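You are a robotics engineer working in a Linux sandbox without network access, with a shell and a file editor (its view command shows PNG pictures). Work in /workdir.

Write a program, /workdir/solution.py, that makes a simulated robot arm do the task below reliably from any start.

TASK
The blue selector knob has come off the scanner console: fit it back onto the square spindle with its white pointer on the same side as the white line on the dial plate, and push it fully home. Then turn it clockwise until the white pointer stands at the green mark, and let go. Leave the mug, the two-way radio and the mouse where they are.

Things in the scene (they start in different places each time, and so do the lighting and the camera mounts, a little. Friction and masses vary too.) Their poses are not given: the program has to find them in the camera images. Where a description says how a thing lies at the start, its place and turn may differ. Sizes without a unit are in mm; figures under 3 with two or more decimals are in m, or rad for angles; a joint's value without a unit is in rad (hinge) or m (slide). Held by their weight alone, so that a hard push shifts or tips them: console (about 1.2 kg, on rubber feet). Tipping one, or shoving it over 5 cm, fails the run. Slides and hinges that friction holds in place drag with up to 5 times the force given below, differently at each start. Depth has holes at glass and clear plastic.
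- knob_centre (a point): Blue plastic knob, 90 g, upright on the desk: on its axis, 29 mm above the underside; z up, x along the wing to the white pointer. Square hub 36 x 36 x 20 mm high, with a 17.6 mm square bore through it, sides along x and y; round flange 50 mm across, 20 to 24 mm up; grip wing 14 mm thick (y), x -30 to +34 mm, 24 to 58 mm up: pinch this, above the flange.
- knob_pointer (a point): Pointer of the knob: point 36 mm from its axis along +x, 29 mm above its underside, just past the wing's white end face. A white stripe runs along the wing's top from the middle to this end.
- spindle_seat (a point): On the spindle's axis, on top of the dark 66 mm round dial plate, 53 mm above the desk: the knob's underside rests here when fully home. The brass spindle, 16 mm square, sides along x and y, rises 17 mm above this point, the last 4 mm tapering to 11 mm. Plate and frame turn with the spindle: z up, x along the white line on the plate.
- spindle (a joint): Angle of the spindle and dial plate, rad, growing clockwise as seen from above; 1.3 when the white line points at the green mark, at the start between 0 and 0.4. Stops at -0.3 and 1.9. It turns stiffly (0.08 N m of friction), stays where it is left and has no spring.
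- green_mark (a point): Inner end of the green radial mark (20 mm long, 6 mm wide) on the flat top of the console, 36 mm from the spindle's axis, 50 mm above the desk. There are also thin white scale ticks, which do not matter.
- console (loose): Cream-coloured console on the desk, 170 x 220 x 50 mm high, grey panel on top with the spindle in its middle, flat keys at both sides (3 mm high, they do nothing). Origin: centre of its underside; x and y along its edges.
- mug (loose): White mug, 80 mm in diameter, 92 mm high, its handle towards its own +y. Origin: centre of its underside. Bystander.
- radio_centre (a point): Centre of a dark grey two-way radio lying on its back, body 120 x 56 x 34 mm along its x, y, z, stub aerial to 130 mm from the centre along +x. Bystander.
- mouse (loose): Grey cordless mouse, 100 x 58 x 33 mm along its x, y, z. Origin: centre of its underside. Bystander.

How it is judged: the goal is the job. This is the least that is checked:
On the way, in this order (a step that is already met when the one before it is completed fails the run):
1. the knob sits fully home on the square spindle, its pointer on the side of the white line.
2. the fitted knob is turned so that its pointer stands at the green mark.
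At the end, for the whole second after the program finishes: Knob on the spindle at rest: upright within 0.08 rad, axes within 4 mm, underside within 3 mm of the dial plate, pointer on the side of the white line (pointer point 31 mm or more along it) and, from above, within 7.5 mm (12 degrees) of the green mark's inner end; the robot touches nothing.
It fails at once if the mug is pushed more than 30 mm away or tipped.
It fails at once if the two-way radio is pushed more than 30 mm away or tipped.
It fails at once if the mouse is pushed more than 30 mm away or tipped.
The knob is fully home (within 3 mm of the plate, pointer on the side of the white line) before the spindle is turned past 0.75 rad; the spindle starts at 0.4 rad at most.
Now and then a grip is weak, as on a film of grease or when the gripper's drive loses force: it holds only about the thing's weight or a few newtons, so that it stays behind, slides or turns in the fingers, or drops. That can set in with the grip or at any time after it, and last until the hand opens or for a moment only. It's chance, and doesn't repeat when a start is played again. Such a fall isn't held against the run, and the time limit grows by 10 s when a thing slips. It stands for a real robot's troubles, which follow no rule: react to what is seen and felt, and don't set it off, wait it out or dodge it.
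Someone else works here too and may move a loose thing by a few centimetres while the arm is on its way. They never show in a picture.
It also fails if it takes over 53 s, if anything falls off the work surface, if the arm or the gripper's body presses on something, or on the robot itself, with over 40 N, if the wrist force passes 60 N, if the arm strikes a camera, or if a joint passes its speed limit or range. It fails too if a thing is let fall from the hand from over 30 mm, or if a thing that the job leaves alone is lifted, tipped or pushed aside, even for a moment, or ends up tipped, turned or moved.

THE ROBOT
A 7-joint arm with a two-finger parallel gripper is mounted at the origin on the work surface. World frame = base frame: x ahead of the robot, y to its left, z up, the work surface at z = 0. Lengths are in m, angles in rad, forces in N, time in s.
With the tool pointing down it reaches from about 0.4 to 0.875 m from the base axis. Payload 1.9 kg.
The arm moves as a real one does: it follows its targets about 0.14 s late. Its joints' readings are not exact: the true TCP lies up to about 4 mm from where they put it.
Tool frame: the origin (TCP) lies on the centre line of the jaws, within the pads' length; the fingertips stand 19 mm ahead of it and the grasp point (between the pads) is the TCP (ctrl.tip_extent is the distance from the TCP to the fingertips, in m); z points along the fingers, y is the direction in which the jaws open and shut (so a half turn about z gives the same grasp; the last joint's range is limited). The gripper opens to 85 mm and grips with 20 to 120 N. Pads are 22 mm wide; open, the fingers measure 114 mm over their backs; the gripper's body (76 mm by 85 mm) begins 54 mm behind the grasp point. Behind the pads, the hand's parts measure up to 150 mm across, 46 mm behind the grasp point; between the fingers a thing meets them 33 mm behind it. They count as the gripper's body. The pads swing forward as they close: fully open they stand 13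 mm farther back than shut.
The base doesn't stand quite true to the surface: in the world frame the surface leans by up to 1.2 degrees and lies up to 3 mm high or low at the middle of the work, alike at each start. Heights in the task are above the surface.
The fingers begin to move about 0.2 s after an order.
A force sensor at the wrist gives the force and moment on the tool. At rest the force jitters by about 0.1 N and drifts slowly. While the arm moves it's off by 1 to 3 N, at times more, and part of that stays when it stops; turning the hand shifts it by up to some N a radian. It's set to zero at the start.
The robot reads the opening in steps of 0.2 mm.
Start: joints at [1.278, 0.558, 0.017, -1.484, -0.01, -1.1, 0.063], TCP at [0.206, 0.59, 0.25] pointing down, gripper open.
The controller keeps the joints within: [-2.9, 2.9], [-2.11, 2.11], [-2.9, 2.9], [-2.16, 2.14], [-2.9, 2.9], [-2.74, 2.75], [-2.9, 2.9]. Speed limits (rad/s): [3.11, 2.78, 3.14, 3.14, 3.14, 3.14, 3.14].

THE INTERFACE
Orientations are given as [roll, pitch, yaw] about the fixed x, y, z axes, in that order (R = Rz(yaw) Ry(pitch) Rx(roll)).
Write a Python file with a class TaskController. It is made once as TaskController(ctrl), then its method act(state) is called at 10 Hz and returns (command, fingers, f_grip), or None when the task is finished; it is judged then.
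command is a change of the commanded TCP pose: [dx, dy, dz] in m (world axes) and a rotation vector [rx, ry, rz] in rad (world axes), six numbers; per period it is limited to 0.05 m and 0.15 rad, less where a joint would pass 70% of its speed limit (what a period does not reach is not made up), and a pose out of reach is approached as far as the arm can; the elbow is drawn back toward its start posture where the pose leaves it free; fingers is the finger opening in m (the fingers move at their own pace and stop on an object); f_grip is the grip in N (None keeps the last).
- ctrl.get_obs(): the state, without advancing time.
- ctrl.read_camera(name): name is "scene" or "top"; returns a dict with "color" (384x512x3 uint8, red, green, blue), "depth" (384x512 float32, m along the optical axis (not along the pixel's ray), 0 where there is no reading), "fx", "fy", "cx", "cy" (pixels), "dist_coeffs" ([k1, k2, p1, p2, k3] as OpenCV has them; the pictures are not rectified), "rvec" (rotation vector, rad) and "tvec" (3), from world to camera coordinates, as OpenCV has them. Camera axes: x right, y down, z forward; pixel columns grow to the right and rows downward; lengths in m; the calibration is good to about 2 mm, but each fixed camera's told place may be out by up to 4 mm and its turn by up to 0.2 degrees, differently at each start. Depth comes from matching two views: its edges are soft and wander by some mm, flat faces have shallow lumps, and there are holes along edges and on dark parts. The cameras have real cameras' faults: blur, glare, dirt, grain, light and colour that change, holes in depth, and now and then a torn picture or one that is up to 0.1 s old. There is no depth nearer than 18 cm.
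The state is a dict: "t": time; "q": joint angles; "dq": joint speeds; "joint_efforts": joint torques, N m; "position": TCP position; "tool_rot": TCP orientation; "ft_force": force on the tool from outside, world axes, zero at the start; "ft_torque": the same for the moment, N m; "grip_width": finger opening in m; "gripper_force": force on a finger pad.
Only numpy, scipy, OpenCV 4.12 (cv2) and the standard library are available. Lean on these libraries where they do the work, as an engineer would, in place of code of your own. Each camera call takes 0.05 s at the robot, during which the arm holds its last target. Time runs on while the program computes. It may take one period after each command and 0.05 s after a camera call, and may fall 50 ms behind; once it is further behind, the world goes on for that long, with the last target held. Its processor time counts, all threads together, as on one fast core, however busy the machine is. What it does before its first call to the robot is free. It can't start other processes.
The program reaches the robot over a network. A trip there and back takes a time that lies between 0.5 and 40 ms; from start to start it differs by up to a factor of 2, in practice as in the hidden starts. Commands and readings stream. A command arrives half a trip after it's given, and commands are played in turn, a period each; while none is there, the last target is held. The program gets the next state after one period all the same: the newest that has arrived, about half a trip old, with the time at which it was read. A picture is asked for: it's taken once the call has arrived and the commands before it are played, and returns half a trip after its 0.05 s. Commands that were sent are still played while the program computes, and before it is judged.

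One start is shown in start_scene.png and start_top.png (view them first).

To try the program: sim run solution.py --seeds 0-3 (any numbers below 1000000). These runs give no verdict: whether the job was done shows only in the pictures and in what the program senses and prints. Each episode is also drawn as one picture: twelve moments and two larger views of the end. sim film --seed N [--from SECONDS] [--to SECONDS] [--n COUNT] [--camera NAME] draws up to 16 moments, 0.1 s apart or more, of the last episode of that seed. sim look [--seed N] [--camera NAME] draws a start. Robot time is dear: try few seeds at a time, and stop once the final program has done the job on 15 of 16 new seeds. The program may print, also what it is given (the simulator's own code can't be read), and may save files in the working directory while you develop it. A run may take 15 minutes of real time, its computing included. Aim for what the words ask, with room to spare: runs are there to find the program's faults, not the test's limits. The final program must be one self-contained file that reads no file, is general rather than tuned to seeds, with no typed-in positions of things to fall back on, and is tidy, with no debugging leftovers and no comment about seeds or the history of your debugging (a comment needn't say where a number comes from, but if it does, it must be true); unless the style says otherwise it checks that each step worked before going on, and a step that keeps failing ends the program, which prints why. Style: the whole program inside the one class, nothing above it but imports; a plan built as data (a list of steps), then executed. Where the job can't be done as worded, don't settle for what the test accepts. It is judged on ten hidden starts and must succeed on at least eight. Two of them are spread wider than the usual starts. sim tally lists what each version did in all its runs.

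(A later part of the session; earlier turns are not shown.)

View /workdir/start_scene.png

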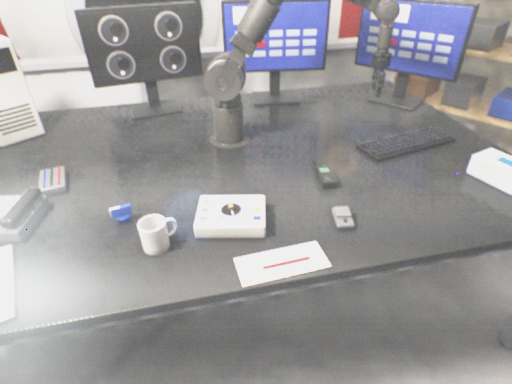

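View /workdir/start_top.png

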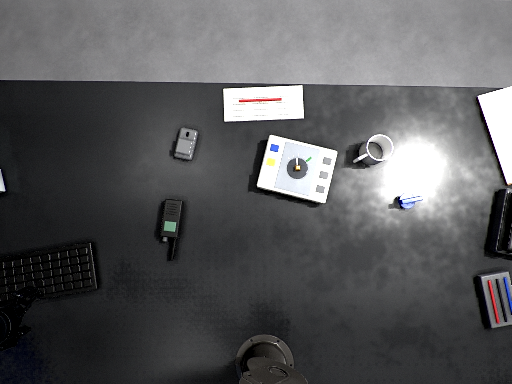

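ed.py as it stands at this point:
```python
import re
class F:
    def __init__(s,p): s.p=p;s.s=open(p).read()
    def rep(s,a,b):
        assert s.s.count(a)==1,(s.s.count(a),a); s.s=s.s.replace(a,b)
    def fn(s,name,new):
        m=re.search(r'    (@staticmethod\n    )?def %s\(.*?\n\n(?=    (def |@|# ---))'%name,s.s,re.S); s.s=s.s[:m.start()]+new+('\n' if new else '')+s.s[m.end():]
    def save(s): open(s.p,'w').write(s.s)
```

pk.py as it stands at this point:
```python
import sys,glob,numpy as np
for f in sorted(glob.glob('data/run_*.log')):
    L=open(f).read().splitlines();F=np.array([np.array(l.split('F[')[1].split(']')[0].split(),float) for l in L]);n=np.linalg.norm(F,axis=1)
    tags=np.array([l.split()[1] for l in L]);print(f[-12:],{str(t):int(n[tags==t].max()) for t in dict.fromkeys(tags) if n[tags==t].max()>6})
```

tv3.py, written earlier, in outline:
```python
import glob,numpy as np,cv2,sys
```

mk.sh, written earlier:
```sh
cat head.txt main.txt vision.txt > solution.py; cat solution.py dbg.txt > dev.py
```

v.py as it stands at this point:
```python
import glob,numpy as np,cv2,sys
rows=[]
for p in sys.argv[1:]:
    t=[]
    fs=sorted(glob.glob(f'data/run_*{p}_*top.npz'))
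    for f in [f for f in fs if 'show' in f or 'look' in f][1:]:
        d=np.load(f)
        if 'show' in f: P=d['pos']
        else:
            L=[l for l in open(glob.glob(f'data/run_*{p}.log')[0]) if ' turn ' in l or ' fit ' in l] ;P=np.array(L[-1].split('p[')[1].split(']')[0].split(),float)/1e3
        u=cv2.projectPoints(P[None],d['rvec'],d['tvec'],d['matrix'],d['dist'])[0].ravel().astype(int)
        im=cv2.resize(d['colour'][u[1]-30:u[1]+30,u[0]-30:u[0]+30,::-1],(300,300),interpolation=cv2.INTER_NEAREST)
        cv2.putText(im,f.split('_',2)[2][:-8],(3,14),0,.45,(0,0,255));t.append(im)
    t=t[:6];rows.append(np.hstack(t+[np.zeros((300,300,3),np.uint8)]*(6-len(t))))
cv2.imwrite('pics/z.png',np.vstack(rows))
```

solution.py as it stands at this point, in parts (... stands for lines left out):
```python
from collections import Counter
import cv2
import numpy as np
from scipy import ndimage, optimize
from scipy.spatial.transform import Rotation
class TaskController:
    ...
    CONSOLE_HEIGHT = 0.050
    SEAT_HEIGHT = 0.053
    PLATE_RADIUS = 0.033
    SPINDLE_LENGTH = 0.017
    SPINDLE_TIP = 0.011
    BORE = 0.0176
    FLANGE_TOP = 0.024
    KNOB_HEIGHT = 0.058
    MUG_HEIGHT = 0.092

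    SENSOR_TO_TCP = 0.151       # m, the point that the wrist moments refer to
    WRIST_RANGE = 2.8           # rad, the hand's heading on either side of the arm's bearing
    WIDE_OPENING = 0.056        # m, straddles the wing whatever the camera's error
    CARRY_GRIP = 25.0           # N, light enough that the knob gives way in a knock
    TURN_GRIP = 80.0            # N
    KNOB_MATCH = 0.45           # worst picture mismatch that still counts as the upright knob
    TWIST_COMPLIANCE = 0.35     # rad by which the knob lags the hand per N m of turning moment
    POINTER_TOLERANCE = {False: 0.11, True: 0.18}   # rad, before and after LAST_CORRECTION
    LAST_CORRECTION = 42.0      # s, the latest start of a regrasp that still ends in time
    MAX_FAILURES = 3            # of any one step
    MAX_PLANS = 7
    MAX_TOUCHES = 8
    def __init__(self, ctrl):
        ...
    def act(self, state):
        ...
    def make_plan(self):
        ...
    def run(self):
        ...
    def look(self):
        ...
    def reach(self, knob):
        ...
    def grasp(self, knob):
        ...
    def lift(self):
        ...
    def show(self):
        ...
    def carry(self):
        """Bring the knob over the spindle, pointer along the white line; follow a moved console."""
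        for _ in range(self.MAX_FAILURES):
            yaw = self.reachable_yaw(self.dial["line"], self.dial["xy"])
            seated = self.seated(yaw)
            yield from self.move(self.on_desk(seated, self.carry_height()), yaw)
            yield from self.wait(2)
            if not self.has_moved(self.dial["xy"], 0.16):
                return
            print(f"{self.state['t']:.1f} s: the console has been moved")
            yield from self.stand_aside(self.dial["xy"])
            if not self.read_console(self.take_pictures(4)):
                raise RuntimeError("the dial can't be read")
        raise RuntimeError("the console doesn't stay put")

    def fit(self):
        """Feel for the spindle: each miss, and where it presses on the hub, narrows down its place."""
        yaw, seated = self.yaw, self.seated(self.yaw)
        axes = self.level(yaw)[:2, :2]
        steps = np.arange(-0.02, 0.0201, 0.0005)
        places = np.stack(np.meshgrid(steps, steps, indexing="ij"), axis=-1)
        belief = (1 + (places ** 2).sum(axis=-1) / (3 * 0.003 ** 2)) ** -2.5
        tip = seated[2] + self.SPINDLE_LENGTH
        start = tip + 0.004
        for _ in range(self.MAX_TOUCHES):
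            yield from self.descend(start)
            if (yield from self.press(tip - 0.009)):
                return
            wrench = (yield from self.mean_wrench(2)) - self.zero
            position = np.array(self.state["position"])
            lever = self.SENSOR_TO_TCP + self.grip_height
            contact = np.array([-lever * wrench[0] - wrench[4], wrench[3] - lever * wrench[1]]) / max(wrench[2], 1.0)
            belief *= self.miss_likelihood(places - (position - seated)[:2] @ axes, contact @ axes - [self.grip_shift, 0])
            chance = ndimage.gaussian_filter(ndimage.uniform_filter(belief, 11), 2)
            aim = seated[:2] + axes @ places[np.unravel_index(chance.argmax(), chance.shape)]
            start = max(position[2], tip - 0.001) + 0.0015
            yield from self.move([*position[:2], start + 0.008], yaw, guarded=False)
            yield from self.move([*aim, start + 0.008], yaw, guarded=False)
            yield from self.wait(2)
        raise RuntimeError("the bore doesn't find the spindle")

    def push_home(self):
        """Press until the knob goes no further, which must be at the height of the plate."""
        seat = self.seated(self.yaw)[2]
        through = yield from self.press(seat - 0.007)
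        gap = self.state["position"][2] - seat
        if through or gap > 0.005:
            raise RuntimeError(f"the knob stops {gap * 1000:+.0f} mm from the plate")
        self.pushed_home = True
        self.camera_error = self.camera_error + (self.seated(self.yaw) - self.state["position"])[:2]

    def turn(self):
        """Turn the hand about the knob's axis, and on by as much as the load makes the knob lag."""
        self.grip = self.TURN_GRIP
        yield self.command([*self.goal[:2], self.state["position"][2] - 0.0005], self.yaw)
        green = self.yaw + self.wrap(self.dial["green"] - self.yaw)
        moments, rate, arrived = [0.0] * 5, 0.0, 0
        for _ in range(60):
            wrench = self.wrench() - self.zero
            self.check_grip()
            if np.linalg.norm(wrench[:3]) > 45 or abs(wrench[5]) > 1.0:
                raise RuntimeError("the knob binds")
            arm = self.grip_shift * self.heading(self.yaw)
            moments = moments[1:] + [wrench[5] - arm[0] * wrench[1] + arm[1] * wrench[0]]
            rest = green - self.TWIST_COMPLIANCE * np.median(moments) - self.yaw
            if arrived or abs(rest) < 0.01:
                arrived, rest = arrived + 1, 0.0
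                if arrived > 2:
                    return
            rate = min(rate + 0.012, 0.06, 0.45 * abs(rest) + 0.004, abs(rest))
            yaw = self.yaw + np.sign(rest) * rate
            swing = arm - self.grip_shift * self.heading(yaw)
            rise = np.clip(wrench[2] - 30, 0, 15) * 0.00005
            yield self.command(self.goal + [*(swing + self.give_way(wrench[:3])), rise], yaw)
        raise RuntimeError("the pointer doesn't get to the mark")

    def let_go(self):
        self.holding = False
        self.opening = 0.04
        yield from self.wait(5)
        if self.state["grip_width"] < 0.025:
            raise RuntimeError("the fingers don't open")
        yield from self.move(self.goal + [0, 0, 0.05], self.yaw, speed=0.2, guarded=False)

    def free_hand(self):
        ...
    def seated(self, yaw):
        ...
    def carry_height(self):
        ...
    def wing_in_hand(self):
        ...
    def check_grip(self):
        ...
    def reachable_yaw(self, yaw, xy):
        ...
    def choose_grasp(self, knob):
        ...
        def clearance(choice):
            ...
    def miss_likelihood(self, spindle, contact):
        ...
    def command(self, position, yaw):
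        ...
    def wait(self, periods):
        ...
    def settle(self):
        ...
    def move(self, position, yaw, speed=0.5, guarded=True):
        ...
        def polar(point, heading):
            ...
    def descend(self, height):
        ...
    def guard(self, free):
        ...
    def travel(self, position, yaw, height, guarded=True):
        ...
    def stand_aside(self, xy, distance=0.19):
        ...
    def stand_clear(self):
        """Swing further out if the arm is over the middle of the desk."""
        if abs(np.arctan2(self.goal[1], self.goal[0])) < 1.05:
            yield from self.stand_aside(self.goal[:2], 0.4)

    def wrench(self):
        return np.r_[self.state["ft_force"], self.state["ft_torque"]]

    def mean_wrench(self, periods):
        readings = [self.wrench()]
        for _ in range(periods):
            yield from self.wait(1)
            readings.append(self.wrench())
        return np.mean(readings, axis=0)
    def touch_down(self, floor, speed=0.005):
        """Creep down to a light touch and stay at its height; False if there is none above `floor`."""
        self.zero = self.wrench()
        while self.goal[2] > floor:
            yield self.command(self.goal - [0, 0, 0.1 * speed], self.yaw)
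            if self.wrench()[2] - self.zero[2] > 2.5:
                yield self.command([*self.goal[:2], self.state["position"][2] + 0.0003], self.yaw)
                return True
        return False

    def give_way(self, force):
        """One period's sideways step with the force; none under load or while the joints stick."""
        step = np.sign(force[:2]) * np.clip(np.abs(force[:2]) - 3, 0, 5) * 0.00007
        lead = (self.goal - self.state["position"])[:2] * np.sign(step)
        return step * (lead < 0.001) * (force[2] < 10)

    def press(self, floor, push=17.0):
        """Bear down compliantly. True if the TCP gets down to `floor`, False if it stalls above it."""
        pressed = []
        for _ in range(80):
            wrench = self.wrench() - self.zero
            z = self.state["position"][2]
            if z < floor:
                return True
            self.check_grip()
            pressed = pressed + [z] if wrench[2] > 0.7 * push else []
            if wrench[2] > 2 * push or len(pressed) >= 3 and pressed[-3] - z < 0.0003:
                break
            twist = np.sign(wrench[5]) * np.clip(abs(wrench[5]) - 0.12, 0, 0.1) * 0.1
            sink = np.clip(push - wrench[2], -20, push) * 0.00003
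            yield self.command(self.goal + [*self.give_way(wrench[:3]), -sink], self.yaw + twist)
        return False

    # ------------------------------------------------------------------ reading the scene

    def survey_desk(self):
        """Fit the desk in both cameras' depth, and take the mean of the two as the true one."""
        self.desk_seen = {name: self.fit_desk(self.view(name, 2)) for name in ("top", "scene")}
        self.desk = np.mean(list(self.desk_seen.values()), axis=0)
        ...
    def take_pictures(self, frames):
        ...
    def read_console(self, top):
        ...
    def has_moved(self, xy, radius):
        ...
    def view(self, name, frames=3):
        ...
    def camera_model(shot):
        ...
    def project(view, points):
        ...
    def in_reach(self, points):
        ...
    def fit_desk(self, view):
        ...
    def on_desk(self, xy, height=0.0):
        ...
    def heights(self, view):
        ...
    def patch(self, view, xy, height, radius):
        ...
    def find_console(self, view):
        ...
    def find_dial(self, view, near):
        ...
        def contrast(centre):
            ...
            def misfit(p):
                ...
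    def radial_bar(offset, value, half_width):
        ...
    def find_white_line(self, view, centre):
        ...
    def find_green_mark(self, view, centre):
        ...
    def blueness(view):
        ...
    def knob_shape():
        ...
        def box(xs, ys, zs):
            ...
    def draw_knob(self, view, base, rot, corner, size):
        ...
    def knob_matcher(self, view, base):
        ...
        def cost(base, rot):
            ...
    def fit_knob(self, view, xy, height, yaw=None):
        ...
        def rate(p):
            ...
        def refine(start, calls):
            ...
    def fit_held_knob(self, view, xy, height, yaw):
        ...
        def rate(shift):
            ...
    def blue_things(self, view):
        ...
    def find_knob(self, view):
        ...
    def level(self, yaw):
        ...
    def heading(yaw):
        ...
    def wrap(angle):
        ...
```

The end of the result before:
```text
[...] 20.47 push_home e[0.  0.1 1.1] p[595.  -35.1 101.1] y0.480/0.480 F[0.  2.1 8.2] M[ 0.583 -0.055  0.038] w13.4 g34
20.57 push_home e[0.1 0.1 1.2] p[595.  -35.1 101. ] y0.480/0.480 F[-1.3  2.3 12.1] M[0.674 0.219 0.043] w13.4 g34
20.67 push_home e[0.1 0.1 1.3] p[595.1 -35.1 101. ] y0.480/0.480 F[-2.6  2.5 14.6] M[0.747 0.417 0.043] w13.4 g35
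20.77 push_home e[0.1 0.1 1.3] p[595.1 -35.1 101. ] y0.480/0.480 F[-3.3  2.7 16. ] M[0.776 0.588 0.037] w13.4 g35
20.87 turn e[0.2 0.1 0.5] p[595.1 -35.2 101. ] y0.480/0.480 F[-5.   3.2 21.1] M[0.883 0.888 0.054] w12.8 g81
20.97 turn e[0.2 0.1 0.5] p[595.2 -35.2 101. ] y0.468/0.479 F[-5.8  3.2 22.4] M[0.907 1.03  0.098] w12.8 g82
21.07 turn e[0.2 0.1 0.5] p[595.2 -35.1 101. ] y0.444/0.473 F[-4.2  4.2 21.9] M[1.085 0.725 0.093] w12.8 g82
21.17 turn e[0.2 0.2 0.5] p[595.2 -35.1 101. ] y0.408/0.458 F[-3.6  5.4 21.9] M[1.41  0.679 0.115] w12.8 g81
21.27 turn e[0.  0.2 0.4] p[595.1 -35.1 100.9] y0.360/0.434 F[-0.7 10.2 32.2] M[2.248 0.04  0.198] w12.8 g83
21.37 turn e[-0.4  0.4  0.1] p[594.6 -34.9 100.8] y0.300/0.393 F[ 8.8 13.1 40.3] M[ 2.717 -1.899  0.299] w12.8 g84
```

```bash
cd /workdir; awk '$1>7.3 && $1<9.4' data/run_*_817.log; echo;  awk '$1>7.8 && $1<9.6' data/run_*_819.log; echo;  awk '$1>6.2 && $1<7.6' data/run_*_816.log
```

```text
7.33 grasp e[0.8 0.1 2.2] p[ 492.  -185.1   51.8] y-0.036/-0.036 F[0.9 0.6 0.5] M[ 0.016 -0.013 -0.003] w17.0 g0
7.42 grasp e[0.6 0.1 1.9] p[ 491.8 -185.1   50.9] y-0.036/-0.036 F[0.4 0.7 0.1] M[ 0.027 -0.001 -0.003] w17.0 g0
7.53 grasp e[0.3 0.2 1.3] p[ 491.5 -185.    49.9] y-0.036/-0.036 F[ 0.3  0.5 -0. ] M[0.029 0.001 0.   ] w17.0 g0
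7.62 grasp e[0.2 0.2 1. ] p[ 491.4 -185.    49.1] y-0.036/-0.036 F[ 0.4  0.7 -0.1] M[ 0.024 -0.004  0.001] w17.0 g0
7.72 grasp e[0.2 0.2 0.9] p[ 491.3 -185.    48.5] y-0.036/-0.036 F[ 0.4  0.6 -0.2] M[ 0.032 -0.009 -0.007] w17.0 g0
7.83 grasp e[0.2 0.2 0.9] p[ 491.3 -185.    48. ] y-0.036/-0.036 F[ 0.7  0.5 -0.3] M[ 0.03  -0.009  0.003] w17.0 g0
7.92 grasp e[0.2 0.2 0.9] p[ 491.3 -185.    47.5] y-0.036/-0.036 F[ 0.6  1.  -0.3] M[ 0.035 -0.016 -0.008] w17.0 g0
8.03 grasp e[0.1 0.2 0.9] p[ 491.3 -185.    46.9] y-0.036/-0.036 F[ 0.5  1.  -0.1] M[ 0.037 -0.019 -0.001] w17.0 g0
8.12 grasp e[0.1 0.2 0.9] p[ 491.3 -185.    46.4] y-0.036/-0.036 F[ 0.5  0.7 -0.2] M[ 0.031 -0.014 -0.01 ] w17.0 g0
8.22 grasp e[0.1 0.2 0.9] p[ 491.3 -185.    45.9] y-0.036/-0.036 F[ 0.7  1.  -0.1] M[ 0.039 -0.018 -0.002] w17.0 g0
8.32 grasp e[0.1 0.2 1.1] p[ 491.3 -185.    45.6] y-0.036/-0.036 F[-1.1  3.2 12.6] M[ 0.451  0.303 -0.006] w17.0 g6
8.43 grasp e[ 0.2  0.1 -0.3] p[ 491.4 -185.1   45.6] y-0.036/-0.036 F[-2.5  3.9 16.9] M[ 0.602  0.547 -0.012] w17.0 g9
8.53 grasp e[ 0.3  0.1 -0.3] p[ 491.4 -185.1   45.6] y-0.036/-0.036 F[-3.   4.1 19.5] M[ 0.644  0.636 -0.005] w17.0 g10
8.62 grasp e[ 0.3  0.  -0.4] p[ 491.5 -185.2   45.6] y-0.036/-0.035 F[-2.9  4.5 21.7] M[ 0.753  0.638 -0.004] w17.0 g11
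8.72 grasp e[ 0.5 -0.2 -0.3] p[ 491.7 -185.4   45.7] y-0.036/-0.035 F[ 0.5  4.5 28.2] M[ 0.447 -0.072 -0.038] w13.6 g45
8.82 grasp e[ 0.5 -0.2 -0.3] p[ 491.7 -185.4   45.6] y-0.036/-0.035 F[-2.6  5.5 34.4] M[ 0.666  0.518 -0.029] w13.6 g46
8.93 grasp e[ 0.5 -0.2 -0.3] p[ 491.7 -185.4   45.6] y-0.036/-0.035 F[-5.2  7.1 40.3] M[ 0.985  0.996 -0.035] w13.6 g47
9.03 lift e[ 0.6 -0.2 -3.8] p[ 491.7 -185.4   45.6] y-0.036/-0.035 F[-7.7  8.9 45.6] M[ 1.322  1.433 -0.027] w13.6 g48
9.12 lift e[  0.7  -0.3 -10.6] p[ 491.9 -185.5   45.8] y-0.036/-0.035 F[ 0.2  0.1 -0.1] M[-0.032  0.018  0.002] w13.6 g40
9.22 lift e[ -0.2   0.1 -18.5] p[ 491.  -185.1   48.2] y-0.036/-0.035 F[ 1.   0.1 -1.4] M[ 0.021 -0.015 -0.   ] w13.6 g40
9.32 lift e[ -2.    1.1 -24.3] p[ 489.2 -184.1   56.2] y-0.036/-0.036 F[ 0.4  0.7 -0.7] M[ 0.02  -0.013 -0.006] w13.6 g40

7.85 grasp e[0.4 0.1 1.5] p[ 438.6 -327.6   48.7] y-0.747/-0.747 F[ 0.  -0.5  0.3] M[-0.005  0.011  0.015] w17.0 g0
7.95 grasp e[0.5 0.  1.7] p[ 438.7 -327.7   48.3] y-0.747/-0.747 F[-0.  -0.7  0.5] M[-0.007  0.02   0.023] w17.0 g0
8.05 grasp e[ 0.5 -0.   1.9] p[ 438.7 -327.7   48. ] y-0.747/-0.747 F[-0.  -0.7  0.2] M[-0.017  0.02   0.022] w17.0 g0
8.15 grasp e[ 0.6 -0.   2. ] p[ 438.8 -327.8   47.7] y-0.747/-0.747 F[-0.3 -0.7  0.4] M[-0.012  0.016  0.022] w17.0 g0
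8.25 grasp e[ 0.7 -0.1  2.2] p[ 438.9 -327.8   47.4] y-0.747/-0.747 F[ 0.1 -0.7 -0.1] M[-0.009  0.014  0.025] w17.0 g0
8.35 grasp e[ 0.8 -0.1  2.4] p[ 439.  -327.9   47.1] y-0.747/-0.747 F[-0.1 -0.7  0.3] M[-0.008  0.016  0.023] w17.0 g0
8.45 grasp e[ 0.8 -0.2  2.5] p[ 439.  -327.9   46.7] y-0.747/-0.746 F[-1.1  3.  20.7] M[0.628 0.26  0.021] w17.0 g10
8.55 grasp e[ 0.8 -0.3 -0.4] p[ 439.  -328.    46.6] y-0.747/-0.746 F[-4.6  6.9 31.6] M[1.384 0.883 0.02 ] w17.0 g16
8.65 grasp e[ 0.9 -0.4 -0.4] p[ 439.1 -328.1   46.6] y-0.747/-0.746 F[-5.3  8.8 36.7] M[1.71  1.025 0.011] w17.0 g18
8.75 grasp e[ 1.  -0.5 -0.4] p[ 439.2 -328.2   46.6] y-0.747/-0.746 F[-6.2  9.7 41. ] M[1.892 1.18  0.004] w17.0 g20
8.85 grasp e[ 1.1 -0.9 -0.3] p[ 439.3 -328.6   46.7] y-0.747/-0.746 F[ 1.1  4.7 40.5] M[ 1.013 -0.175  0.016] w13.8 g43
8.95 grasp e[ 1.1 -0.9 -0.3] p[ 439.3 -328.6   46.7] y-0.747/-0.746 F[-3.6  6.2 40.8] M[1.155 0.63  0.037] w13.8 g43
9.05 grasp e[ 1.1 -0.9 -0.3] p[ 439.3 -328.6   46.7] y-0.747/-0.746 F[-1.   5.  41.8] M[0.931 0.155 0.042] w13.8 g43
9.15 lift e[ 1.1 -0.9 -3.7] p[ 439.3 -328.6   46.7] y-0.747/-0.746 F[-1.2  4.  36.5] M[0.751 0.165 0.04 ] w13.8 g42
9.25 lift e[  0.9  -0.7 -10.5] p[ 439.1 -328.4   46.8] y-0.747/-0.746 F[-0.  -1.2 -0.4] M[-0.031  0.004  0.021] w13.6 g36
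9.35 lift e[ -0.4   0.4 -18.5] p[ 437.8 -327.3   49.3] y-0.747/-0.746 F[ 0.6 -0.6 -1.8] M[-0.016 -0.     0.036] w13.6 g36
9.45 lift e[ -1.7   1.5 -24.4] p[ 436.5 -326.2   57.2] y-0.747/-0.747 F[-0.1 -0.6 -1.3] M[-0.026 -0.002  0.027] w13.6 g36
9.55 lift e[ -3.1   2.8 -29.8] p[ 435.1 -324.9   69.1] y-0.747/-0.747 F[ 0.1 -0.4 -0.8] M[-0.024 -0.009  0.018] w13.6 g36

6.25 grasp e[-0.6 -0.4  0.4] p[525.2 378.7  42.7] y1.527/1.527 F[-0.2  0.4  0.2] M[0.012 0.005 0.001] w17.0 g0
6.35 grasp e[-0.6 -0.4  0.4] p[525.1 378.7  42.2] y1.527/1.527 F[-0.1  0.   0.4] M[ 0.014  0.012 -0.002] w17.0 g0
6.45 grasp e[-0.6 -0.4  0.4] p[525.1 378.7  41.7] y1.527/1.527 F[-0.1  0.2  0.4] M[0.005 0.005 0.001] w17.0 g0
6.55 grasp e[-0.6 -0.4  0.4] p[525.1 378.7  41.2] y1.527/1.527 F[-0.8  0.2  5.6] M[0.015 0.216 0.002] w17.0 g3
6.65 grasp e[-0.7 -0.4 -0.3] p[525.1 378.7  41.2] y1.527/1.528 F[-0.8  0.4 10.1] M[ 0.032  0.27  -0.008] w17.0 g5
6.75 grasp e[-0.7 -0.4 -0.3] p[525.1 378.7  41.2] y1.527/1.528 F[-0.6  0.6  8.6] M[ 0.098  0.178 -0.001] w17.0 g4
6.85 grasp e[-0.7 -0.4 -0.3] p[525.1 378.7  41.2] y1.527/1.528 F[0.4 1.1 7.4] M[ 0.197 -0.005 -0.011] w17.0 g3
6.95 grasp e[-0.3 -0.3 -0.1] p[525.5 378.9  41.4] y1.527/1.528 F[-0.9  0.1  2.2] M[0.001 0.177 0.002] w13.6 g27
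7.05 grasp e[-0.2 -0.3 -0.1] p[525.5 378.8  41.4] y1.527/1.527 F[-0.3  0.4  1.3] M[ 0.084  0.075 -0.004] w13.6 g27
7.15 grasp e[-0.2 -0.4 -0.1] p[525.5 378.7  41.4] y1.527/1.527 F[ 0.  -0.4  1.3] M[-0.036 -0.039  0.005] w13.6 g27
7.25 lift e[-0.1 -0.3 -3.5] p[525.6 378.8  41.4] y1.527/1.526 F[-0.1  0.  -0.8] M[ 0.019  0.007 -0.005] w13.6 g27
7.35 lift e[  0.7   0.3 -10. ] p[526.5 379.4  41.9] y1.527/1.527 F[ 0.4  0.4 -0.8] M[ 0.001  0.002 -0.001] w13.6 g27
7.45 lift e[ -0.8  -0.3 -18.5] p[525.  378.9  43.8] y1.527/1.527 F[-0.3 -0.1 -2.2] M[ 0.004  0.025 -0.007] w13.6 g27
7.55 lift e[ -1.2  -0.3 -23.5] p[524.6 378.8  52.6] y1.527/1.528 F[-0.5 -0.3 -1.4] M[ 0.003  0.009 -0.002] w13.6 g27
```

```bash
cd /workdir; python3 - <<'E'
from ed import F
m=F('main.txt')
m.fn('mean_wrench','''    def ease_off(self):
        """Back away from a touch: left resting against something, the servo builds up force."""
        return self.command([*self.goal[:2], self.state["position"][2] + self.RELIEF], self.yaw)
''')
m.rep('''                yield self.command([*self.goal[:2], self.state["position"][2] + 0.0003], self.yaw)
''','''                yield self.ease_off()
''')
m.rep('and stay at its height; False','and ease off; False')
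m.rep('''    CARRY_GRIP =''','''    RELIEF = 0.0013             # m, by which the hand backs away from a touch
    CARRY_GRIP =''')
m.fn('press','''    def press(self, floor, push=17.0):
        """Bear down compliantly. Returns the position and wrench at a stall, or None on getting to `floor`."""
        pressed = []
        for _ in range(80):
            wrench = self.wrench() - self.zero
            position = np.array(self.state["position"])
            if position[2] < floor:
                return None
            self.check_grip()
            pressed = pressed + [position[2]] if wrench[2] > 0.7 * push else []
            if wrench[2] > 1.3 * push or len(pressed) >= 3 and pressed[-3] - position[2] < 0.0003:
                break
            twist = np.sign(wrench[5]) * np.clip(abs(wrench[5]) - 0.12, 0, 0.1) * 0.1
            sink = min(push - wrench[2], push) * 0.00003
            yield self.command(self.goal + [*self.give_way(wrench[:3]), -sink], self.yaw + twist)
        yield self.ease_off()
        return position, wrench
''')
m.rep('''            if (yield from self.press(tip - 0.009)):
                return
            wrench = (yield from self.mean_wrench(2)) - self.zero
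            position = np.array(self.state["position"])
''','''            stall = yield from self.press(tip - 0.009)
            if stall is None:
                return
            position, wrench = stall
''')
m.rep('start = tip + 0.004','start = tip + 0.006')
m.rep('start = max(position[2], tip - 0.001) + 0.0015','highest = max(highest, position[2])\n            start = max(highest, tip - 0.002) + 0.003')
m.rep('start = tip + 0.006','start, highest = tip + 0.006, -np.inf')
m.rep('''start + 0.008], yaw, guarded=False)
            yield from self.move([*aim, start + 0.008]''','''start + 0.006], yaw, guarded=False)
            yield from self.move([*aim, start + 0.006]''')
m.fn('push_home','''    def push_home(self):
        """Press until the knob goes no further, which must be at the height of the plate."""
        seated = self.seated(self.yaw)
        stall = yield from self.press(seated[2] - 0.007)
        if stall is None:
            raise RuntimeError("nothing stops the hand at the height of the plate")
        miss = stall[0] - seated
        if miss[2] > 0.0065:
            raise RuntimeError(f"the knob stops {miss[2] * 1000:.0f} mm above the plate")
        self.pushed_home = True
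        self.camera_error = self.camera_error - miss[:2]
''')
m.rep('''        yield self.command([*self.goal[:2], self.state["position"][2] - 0.0005], self.yaw)
''','''        yield from self.wait(2)
''')
m.rep('np.clip(wrench[2] - 30, 0, 15) * 0.00005','np.clip(wrench[2] - 20, 0, 15) * 0.00003')
m.rep('if arrived > 2:','if arrived > 1:')
m.rep('''        self.opening = 0.04
        yield from self.wait(5)''','''        self.opening = 0.04
        yield from self.wait(4)''')
m.rep('self.state["grip_width"] < 0.025','self.state["grip_width"] < 0.017')
m.save()
d=F('dbg.txt')
d.rep("x='off %s dyaw %.1f'%(((s.state['position']-s.seated(s.yaw))@s.level(s.yaw)*1e3).round(1)","x='off %s dyaw %.1f'%(((s.state['position']-s.s0)@s.level(s.yaw)*1e3).round(1)")
d.rep("s.tag=n;t=s.state['t']","s.tag=n;t=s.state['t']\n                    if n=='push_home': s.s0=s.seated(s.yaw)")
d.save()
E
sh mk.sh; mv data/run_* old; sim run dev.py --seeds 11,18,34,20,8,9 | grep -v drawn; python3 pk.py
```

```text
seed 11: ran (51.84 s, 0.05 s of it while the program computed)
  peaks (forces smoothed over 0.04 s; joint_speed as a share of its limit): {'wrist_N': 33.09, 'joint_speed': 0.46}
  printed:
    data/run_1799222302029_9391
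    0.0 look knob [474.5 357.1] yaw -166.2 cost 0.16 top 52 | dial [466.8  -7.9] line 18.0 green 306.0
    3.6 reach open 0.056 short 0.000 relyaw 2.74
    8.5 grasp gh 41.8
       held [-3.7 -0.4] cost 0.11 h 0.1042
    12.7 s: step 'show the knob to the camera' failed: the dial can't be read
    22.0 look knob [473.4 359.9] yaw -164.7 cost 0.11 top 50 | dial [466.8  -7.9] line 18.0 green 306.0
    24.7 reach open 0.056 short 0.000 relyaw 2.76
    29.6 grasp gh 41.2
       held [-3.9  1.4] cost 0.11 h 0.1043
    33.8 show e [-3.4  2. ] g -0.8
       miss 39.5 at [-1.1  1.2 12.4] cop [-9.3  7.8]
    45.2 push_home off [-4.1  2.8 -0.1] dyaw 0.0
    50.1 look knob [463.3 -11.7] yaw -58.9 cost 0.23 top 98 | dial [463.3 -11.7] line 15.0 green 306.5
    Done: the knob is home and its pointer stands at the green mark.
seed 18: ran (31.42 s)
  peaks (forces smoothed over 0.04 s; joint_speed as a share of its limit): {'wrist_N': 29.62, 'joint_speed': 0.24}; upsets: ['knob was moved 35 mm at 3.3 s']
  printed:
    data/run_1799222302033_9393
    0.0 look knob [ 423.6 -318.5] yaw 35.8 cost 0.12 top 45 | dial [594.1   1. ] line 359.5 green 309.0
    4.4 s: step 'reach over the knob' failed: the knob has been moved
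    7.0 look knob [ 453.8 -302.2] yaw 35.8 cost 0.12 top 47 | dial [594.2   0.9] line 0.0 green 309.0
    9.2 reach open 0.056 short 0.000 relyaw 1.21
    12.9 grasp gh 47.5
       held [ 0.9 -0.7] cost 0.12 h 0.1041
    16.9 show e [ 0.9 -0.6] g -0.1
    25.4 push_home off [ 1.  -0.3 -0.5] dyaw 0.0
    29.6 look knob [595.9   2.3] yaw -53.2 cost 0.22 top 100 | dial [595.9   2.3] line 359.5 green 309.0
    Done: the knob is home and its pointer stands at the green mark.
seed 34: ran (29.69 s)
  peaks (forces smoothed over 0.04 s; joint_speed as a share of its limit): {'wrist_N': 22.5, 'joint_speed': 0.26}
  printed:
    data/run_1799222302085_9395
    0.0 look knob [ 625.7 -277.5] yaw -166.0 cost 0.09 top 51 | dial [586.3  18.1] line 29.5 green 328.0
    4.9 reach open 0.034 short 0.016 relyaw -2.48
    9.8 grasp gh 58.3
       held [ 2.5 -1.7] cost 0.16 h 0.1039
    14.9 show e [ 1.7 -2.4] g 1.0
    23.4 push_home off [-0.5  0.2  0.2] dyaw 0.0
    27.9 look knob [587.9  18.1] yaw -30.6 cost 0.10 top 103 | dial [587.9  18.1] line 29.5 green 328.0
    Done: the knob is home and its pointer stands at the green mark.
seed 20: ran (33.78 s, 0.07 s of it while the program computed)
  peaks (forces smoothed over 0.04 s; joint_speed as a share of its limit): {'wrist_N': 27.74, 'joint_speed': 0.25}; upsets: ['knob was moved 26 mm at 3.1 s']
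  printed:
    data/run_1799222302031_9392
    0.0 look knob [ 437.8 -213.2] yaw -120.6 cost 0.13 top 46 | dial [486.7 -36.2] line 28.0 green 324.0
    4.5 s: step 'reach over the knob' failed: the knob has been moved
    7.1 look knob [ 416.9 -197.6] yaw -121.7 cost 0.14 top 48 | dial [486.7 -36.2] line 28.0 green 324.0
    9.2 reach open 0.056 short 0.000 relyaw -1.68
    14.2 grasp gh 40.5
       held [ 1.4 -3.4] cost 0.10 h 0.1041
    18.8 show e [ 2.  -2.5] g -1.1
    27.3 push_home off [ 0.6 -0.2  0.2] dyaw 0.0
    32.0 look knob [487.2 -36.5] yaw -38.6 cost 0.16 top 102 | dial [487.2 -36.5] line 28.5 green 323.5
    Done: the knob is home and its pointer stands at the green mark.
seed 8: ran (31.45 s)
  peaks (forces smoothed over 0.04 s; joint_speed as a share of its limit): {'wrist_N': 26.23, 'joint_speed': 0.23}; upsets: ['knob was moved 16 mm at 3.2 s']
  printed:
    data/run_1799222336360_16017
    0.0 look knob [ 462.8 -310.1] yaw -62.7 cost 0.09 top 52 | dial [602.8  -9.1] line 26.5 green 332.0
    4.2 s: step 'reach over the knob' failed: the knob has been moved
    6.8 look knob [ 471.7 -297.3] yaw -62.0 cost 0.10 top 50 | dial [603.  -9.] line 26.5 green 332.0
    8.9 reach open 0.056 short 0.000 relyaw -0.52
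    13.0 grasp gh 44.9
       held [ 0.6 -4.3] cost 0.11 h 0.1041
    16.9 show e [ 2.3 -2. ] g -2.9
    25.3 push_home off [ 1.3 -0.3  0.2] dyaw 0.0
    29.7 look knob [602.6  -8.5] yaw -30.4 cost 0.11 top 101 | dial [602.6  -8.5] line 26.5 green 332.0
    Done: the knob is home and its pointer stands at the green mark.
seed 9: ran (32.62 s)
  peaks (forces smoothed over 0.04 s; joint_speed as a share of its limit): {'wrist_N': 36.92, 'joint_speed': 0.37}; upsets: ['knob was moved 22 mm at 3.3 s']
  printed:
    data/run_1799222345521_17725
    0.0 look knob [ 538.9 -306.4] yaw 101.8 cost 0.12 top 45 | dial [526.2 -54.7] line 31.0 green 332.0
    4.3 s: step 'reach over the knob' failed: the knob has been moved
    6.8 look knob [ 519.4 -316.7] yaw 101.9 cost 0.12 top 44 | dial [526.1 -54.8] line 30.5 green 332.0
    8.9 reach open 0.056 short 0.000 relyaw 2.33
    13.1 grasp gh 45.2
       held [8.3 6.5] cost 0.36 h 0.1049
    17.1 show e [7.7 4.8] g 0.7
    26.3 push_home off [ 1.3  2.3 -0.5] dyaw 0.0
    30.8 look knob [527.7 -55.2] yaw -31.3 cost 0.17 top 100 | dial [527.7 -55.2] line 31.0 green 332.0
    Done: the knob is home and its pointer stands at the green mark.
6 run
029_9391.log {'grasp': 13, 'lift': 13, 'free_hand': 9, 'fit': 24, 'push_home': 22, 'turn': 26, 'let_go': 35}
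031_9392.log {'grasp': 29, 'lift': 27, 'push_home': 22, 'turn': 22, 'let_go': 10}
033_9393.log {'grasp': 23, 'lift': 23, 'fit': 8, 'push_home': 16, 'turn': 24, 'let_go': 30}
085_9395.log {'grasp': 6, 'fit': 7, 'push_home': 18, 'turn': 20}
60_16017.log {'grasp': 20, 'lift': 26, 'push_home': 18, 'turn': 21, 'let_go': 22}
21_17725.log {'grasp': 15, 'lift': 15, 'fit': 12, 'push_home': 21, 'turn': 27, 'let_go': 32}
```

```bash
cd /workdir; cat > tv4.py <<'E'
from tv3 import *
tiles=[]
for f in sorted(glob.glob('data/run_*show_top.npz')+glob.glob('old/run_*show_top.npz'))[-18:]:
    T=TaskController(None);v,d=load(T,f);p=d['pos'];y=float(d['yaw']);k=T.fit_held_knob(v,p[:2],.1045,y)
    base=T.on_desk(k['xy'],.1045);u=np.round(T.project(v,base+[0,0,.03])[0]).astype(int)-20
    im=v['colour'][u[1]:u[1]+40,u[0]:u[0]+40]
    im=cv2.resize((255*(im[...,::-1]/255)**.7).astype(np.uint8),None,fx=7,fy=7,interpolation=cv2.INTER_NEAREST)
    for P in np.split(base+T.knob_points@T.level(y).T,T.knob_splits):
        cv2.polylines(im,[cv2.convexHull(((T.project(v,P)-u+.5)*7).astype(np.int32))],True,(0,0,255),1)
    cv2.putText(im,'%s %.2f'%(f.split('_')[2],k['cost']),(3,14),0,.5,(0,255,255));tiles.append(im)
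tiles+=[tiles[0]*0]*(-len(tiles)%6)
cv2.imwrite('pics/z.png',np.vstack([np.hstack(tiles[i:i+6]) for i in range(0,len(tiles),6)]))
E
python3 tv4.py; sim film --seed 34 --from 5 --to 11 --n 6 --camera scene; awk '$1>7.5 && $1<10.4' data/run_*9395.log
```

View /workdir/pics/z.png

```text
picture: /workdir/pics/part_0_34.png
7.51 grasp e[0.1 0.2 1.1] p[ 625.8 -277.3   73.7] y-2.897/-2.897 F[0.  0.3 0.2] M[ 0.006 -0.003 -0.001] w34.0 g0
7.61 grasp e[0.1 0.2 1.1] p[ 625.8 -277.3   73. ] y-2.897/-2.897 F[-0.   0.3  0.3] M[0.004 0.005 0.002] w34.0 g0
7.71 grasp e[0.1 0.2 1.1] p[ 625.8 -277.3   72.3] y-2.897/-2.897 F[ 0.2  0.1 -0.2] M[ 0.013  0.011 -0.004] w34.0 g0
7.81 grasp e[0.1 0.2 1.1] p[ 625.8 -277.3   71.6] y-2.897/-2.897 F[-0.4  0.1 -0. ] M[ 0.013 -0.001 -0.001] w34.0 g0
7.91 grasp e[0.1 0.2 1.1] p[ 625.8 -277.3   70.9] y-2.897/-2.897 F[-0.   0.2  0.2] M[ 0.009  0.006 -0.003] w34.0 g0
8.01 grasp e[0.1 0.2 1.1] p[ 625.8 -277.3   70.2] y-2.897/-2.897 F[ 0.   0.3 -0.1] M[ 0.009  0.008 -0.007] w34.0 g0
8.11 grasp e[0.1 0.2 1.1] p[ 625.8 -277.3   69.5] y-2.897/-2.897 F[ 0.2  0.2 -0.1] M[ 0.016 -0.001  0.007] w34.0 g0
8.21 grasp e[0.1 0.2 1.1] p[ 625.8 -277.3   68.8] y-2.897/-2.897 F[ 0.2 -0.   0.1] M[0.01  0.005 0.002] w34.0 g0
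8.31 grasp e[0.1 0.2 1.1] p[ 625.8 -277.3   68.1] y-2.897/-2.897 F[ 0.2  0.4 -0.2] M[ 0.008 -0.002  0.002] w34.0 g0
8.41 grasp e[0.1 0.2 1.1] p[ 625.8 -277.3   67.4] y-2.897/-2.897 F[0.1 0.3 0.1] M[ 0.012 -0.002  0.007] w34.0 g0
8.51 grasp e[0.1 0.2 1.1] p[ 625.8 -277.3   66.7] y-2.897/-2.897 F[0.  0.3 0. ] M[0.012 0.013 0.005] w34.0 g0
8.61 grasp e[0.1 0.2 1.1] p[ 625.8 -277.3   66. ] y-2.897/-2.897 F[-0.1  0.2 -0.2] M[0.003 0.001 0.004] w34.0 g0
8.71 grasp e[0.1 0.2 1.1] p[ 625.8 -277.3   65.3] y-2.897/-2.897 F[ 0.1  0.4 -0.4] M[0.017 0.006 0.003] w34.0 g0
8.81 grasp e[0.2 0.2 3.2] p[ 625.9 -277.3   64.6] y-2.897/-2.897 F[ 0.1  0.5 -0.1] M[0.012 0.009 0.003] w34.0 g0
8.91 grasp e[0.5 0.1 2.5] p[ 626.2 -277.5   63.9] y-2.897/-2.897 F[ 0.3  0.2 -0.1] M[0.009 0.003 0.003] w34.0 g0
9.01 grasp e[0.6 0.1 1.8] p[ 626.3 -277.5   63.2] y-2.897/-2.897 F[0.1 0.  0.1] M[0.007 0.009 0.005] w34.0 g0
9.11 grasp e[0.5 0.1 1.3] p[ 626.2 -277.4   62.7] y-2.897/-2.897 F[-0.1  0.2 -0.3] M[0.015 0.005 0.002] w24.5 g0
9.21 grasp e[0.2 0.2 0.8] p[ 625.9 -277.3   62.2] y-2.897/-2.897 F[-0.1  0.6  0.1] M[0.01  0.004 0.007] w17.0 g0
9.31 grasp e[0.3 0.1 0.3] p[ 626.  -277.4   61.7] y-2.897/-2.897 F[0.1 0.5 0.1] M[0.006 0.002 0.006] w17.0 g0
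9.41 grasp e[ 0.1  0.2 -0.2] p[ 625.8 -277.3   61.2] y-2.897/-2.897 F[ 0.2  0.1 -0.2] M[0.008 0.003 0.007] w17.0 g0
9.51 grasp e[-0.1  0.3 -0.6] p[ 625.6 -277.3   60.8] y-2.897/-2.897 F[ 0.8 -0.  -0.1] M[ 0.009 -0.003  0.007] w17.0 g0
9.61 grasp e[-0.   0.2 -0.8] p[ 625.6 -277.3   60.6] y-2.897/-2.897 F[-1.2  1.5  6.6] M[0.375 0.237 0.006] w13.4 g26
9.71 grasp e[ 0.1  0.1 -0.8] p[ 625.8 -277.4   60.7] y-2.897/-2.897 F[ 1.  -0.1  3.1] M[ 0.016 -0.102  0.003] w13.4 g25
9.81 grasp e[-0.   0.3 -0.7] p[ 625.6 -277.3   60.7] y-2.897/-2.897 F[ 0.8 -0.1 -0.3] M[-0.007 -0.022  0.007] w13.4 g25
9.91 lift e[-0.2  0.4 -4.1] p[ 625.4 -277.1   60.8] y-2.897/-2.897 F[ 0.2  0.1 -1.2] M[0.012 0.012 0.009] w13.4 g25
10.01 lift e[ 0.5  0.2 -9.2] p[ 626.2 -277.4   62.5] y-2.897/-2.897 F[ 0.2  0.7 -1.3] M[0.028 0.009 0.006] w13.4 g25
10.11 lift e[  0.    0.3 -14.8] p[ 625.7 -277.2   67.3] y-2.897/-2.897 F[ 0.8  0.6 -1.5] M[ 0.017  0.011 -0.003] w13.4 g25
10.21 lift e[ -1.7   0.9 -20.5] p[ 624.  -276.6   75.3] y-2.897/-2.897 F[ 0.7  1.  -2.5] M[ 0.012 -0.009  0.008] w13.4 g25
10.31 lift e[ -4.    1.8 -26.8] p[ 621.7 -275.8   86.3] y-2.897/-2.897 F[-1.   0.5 -1.2] M[0.031 0.055 0.006] w13.4 g25
```

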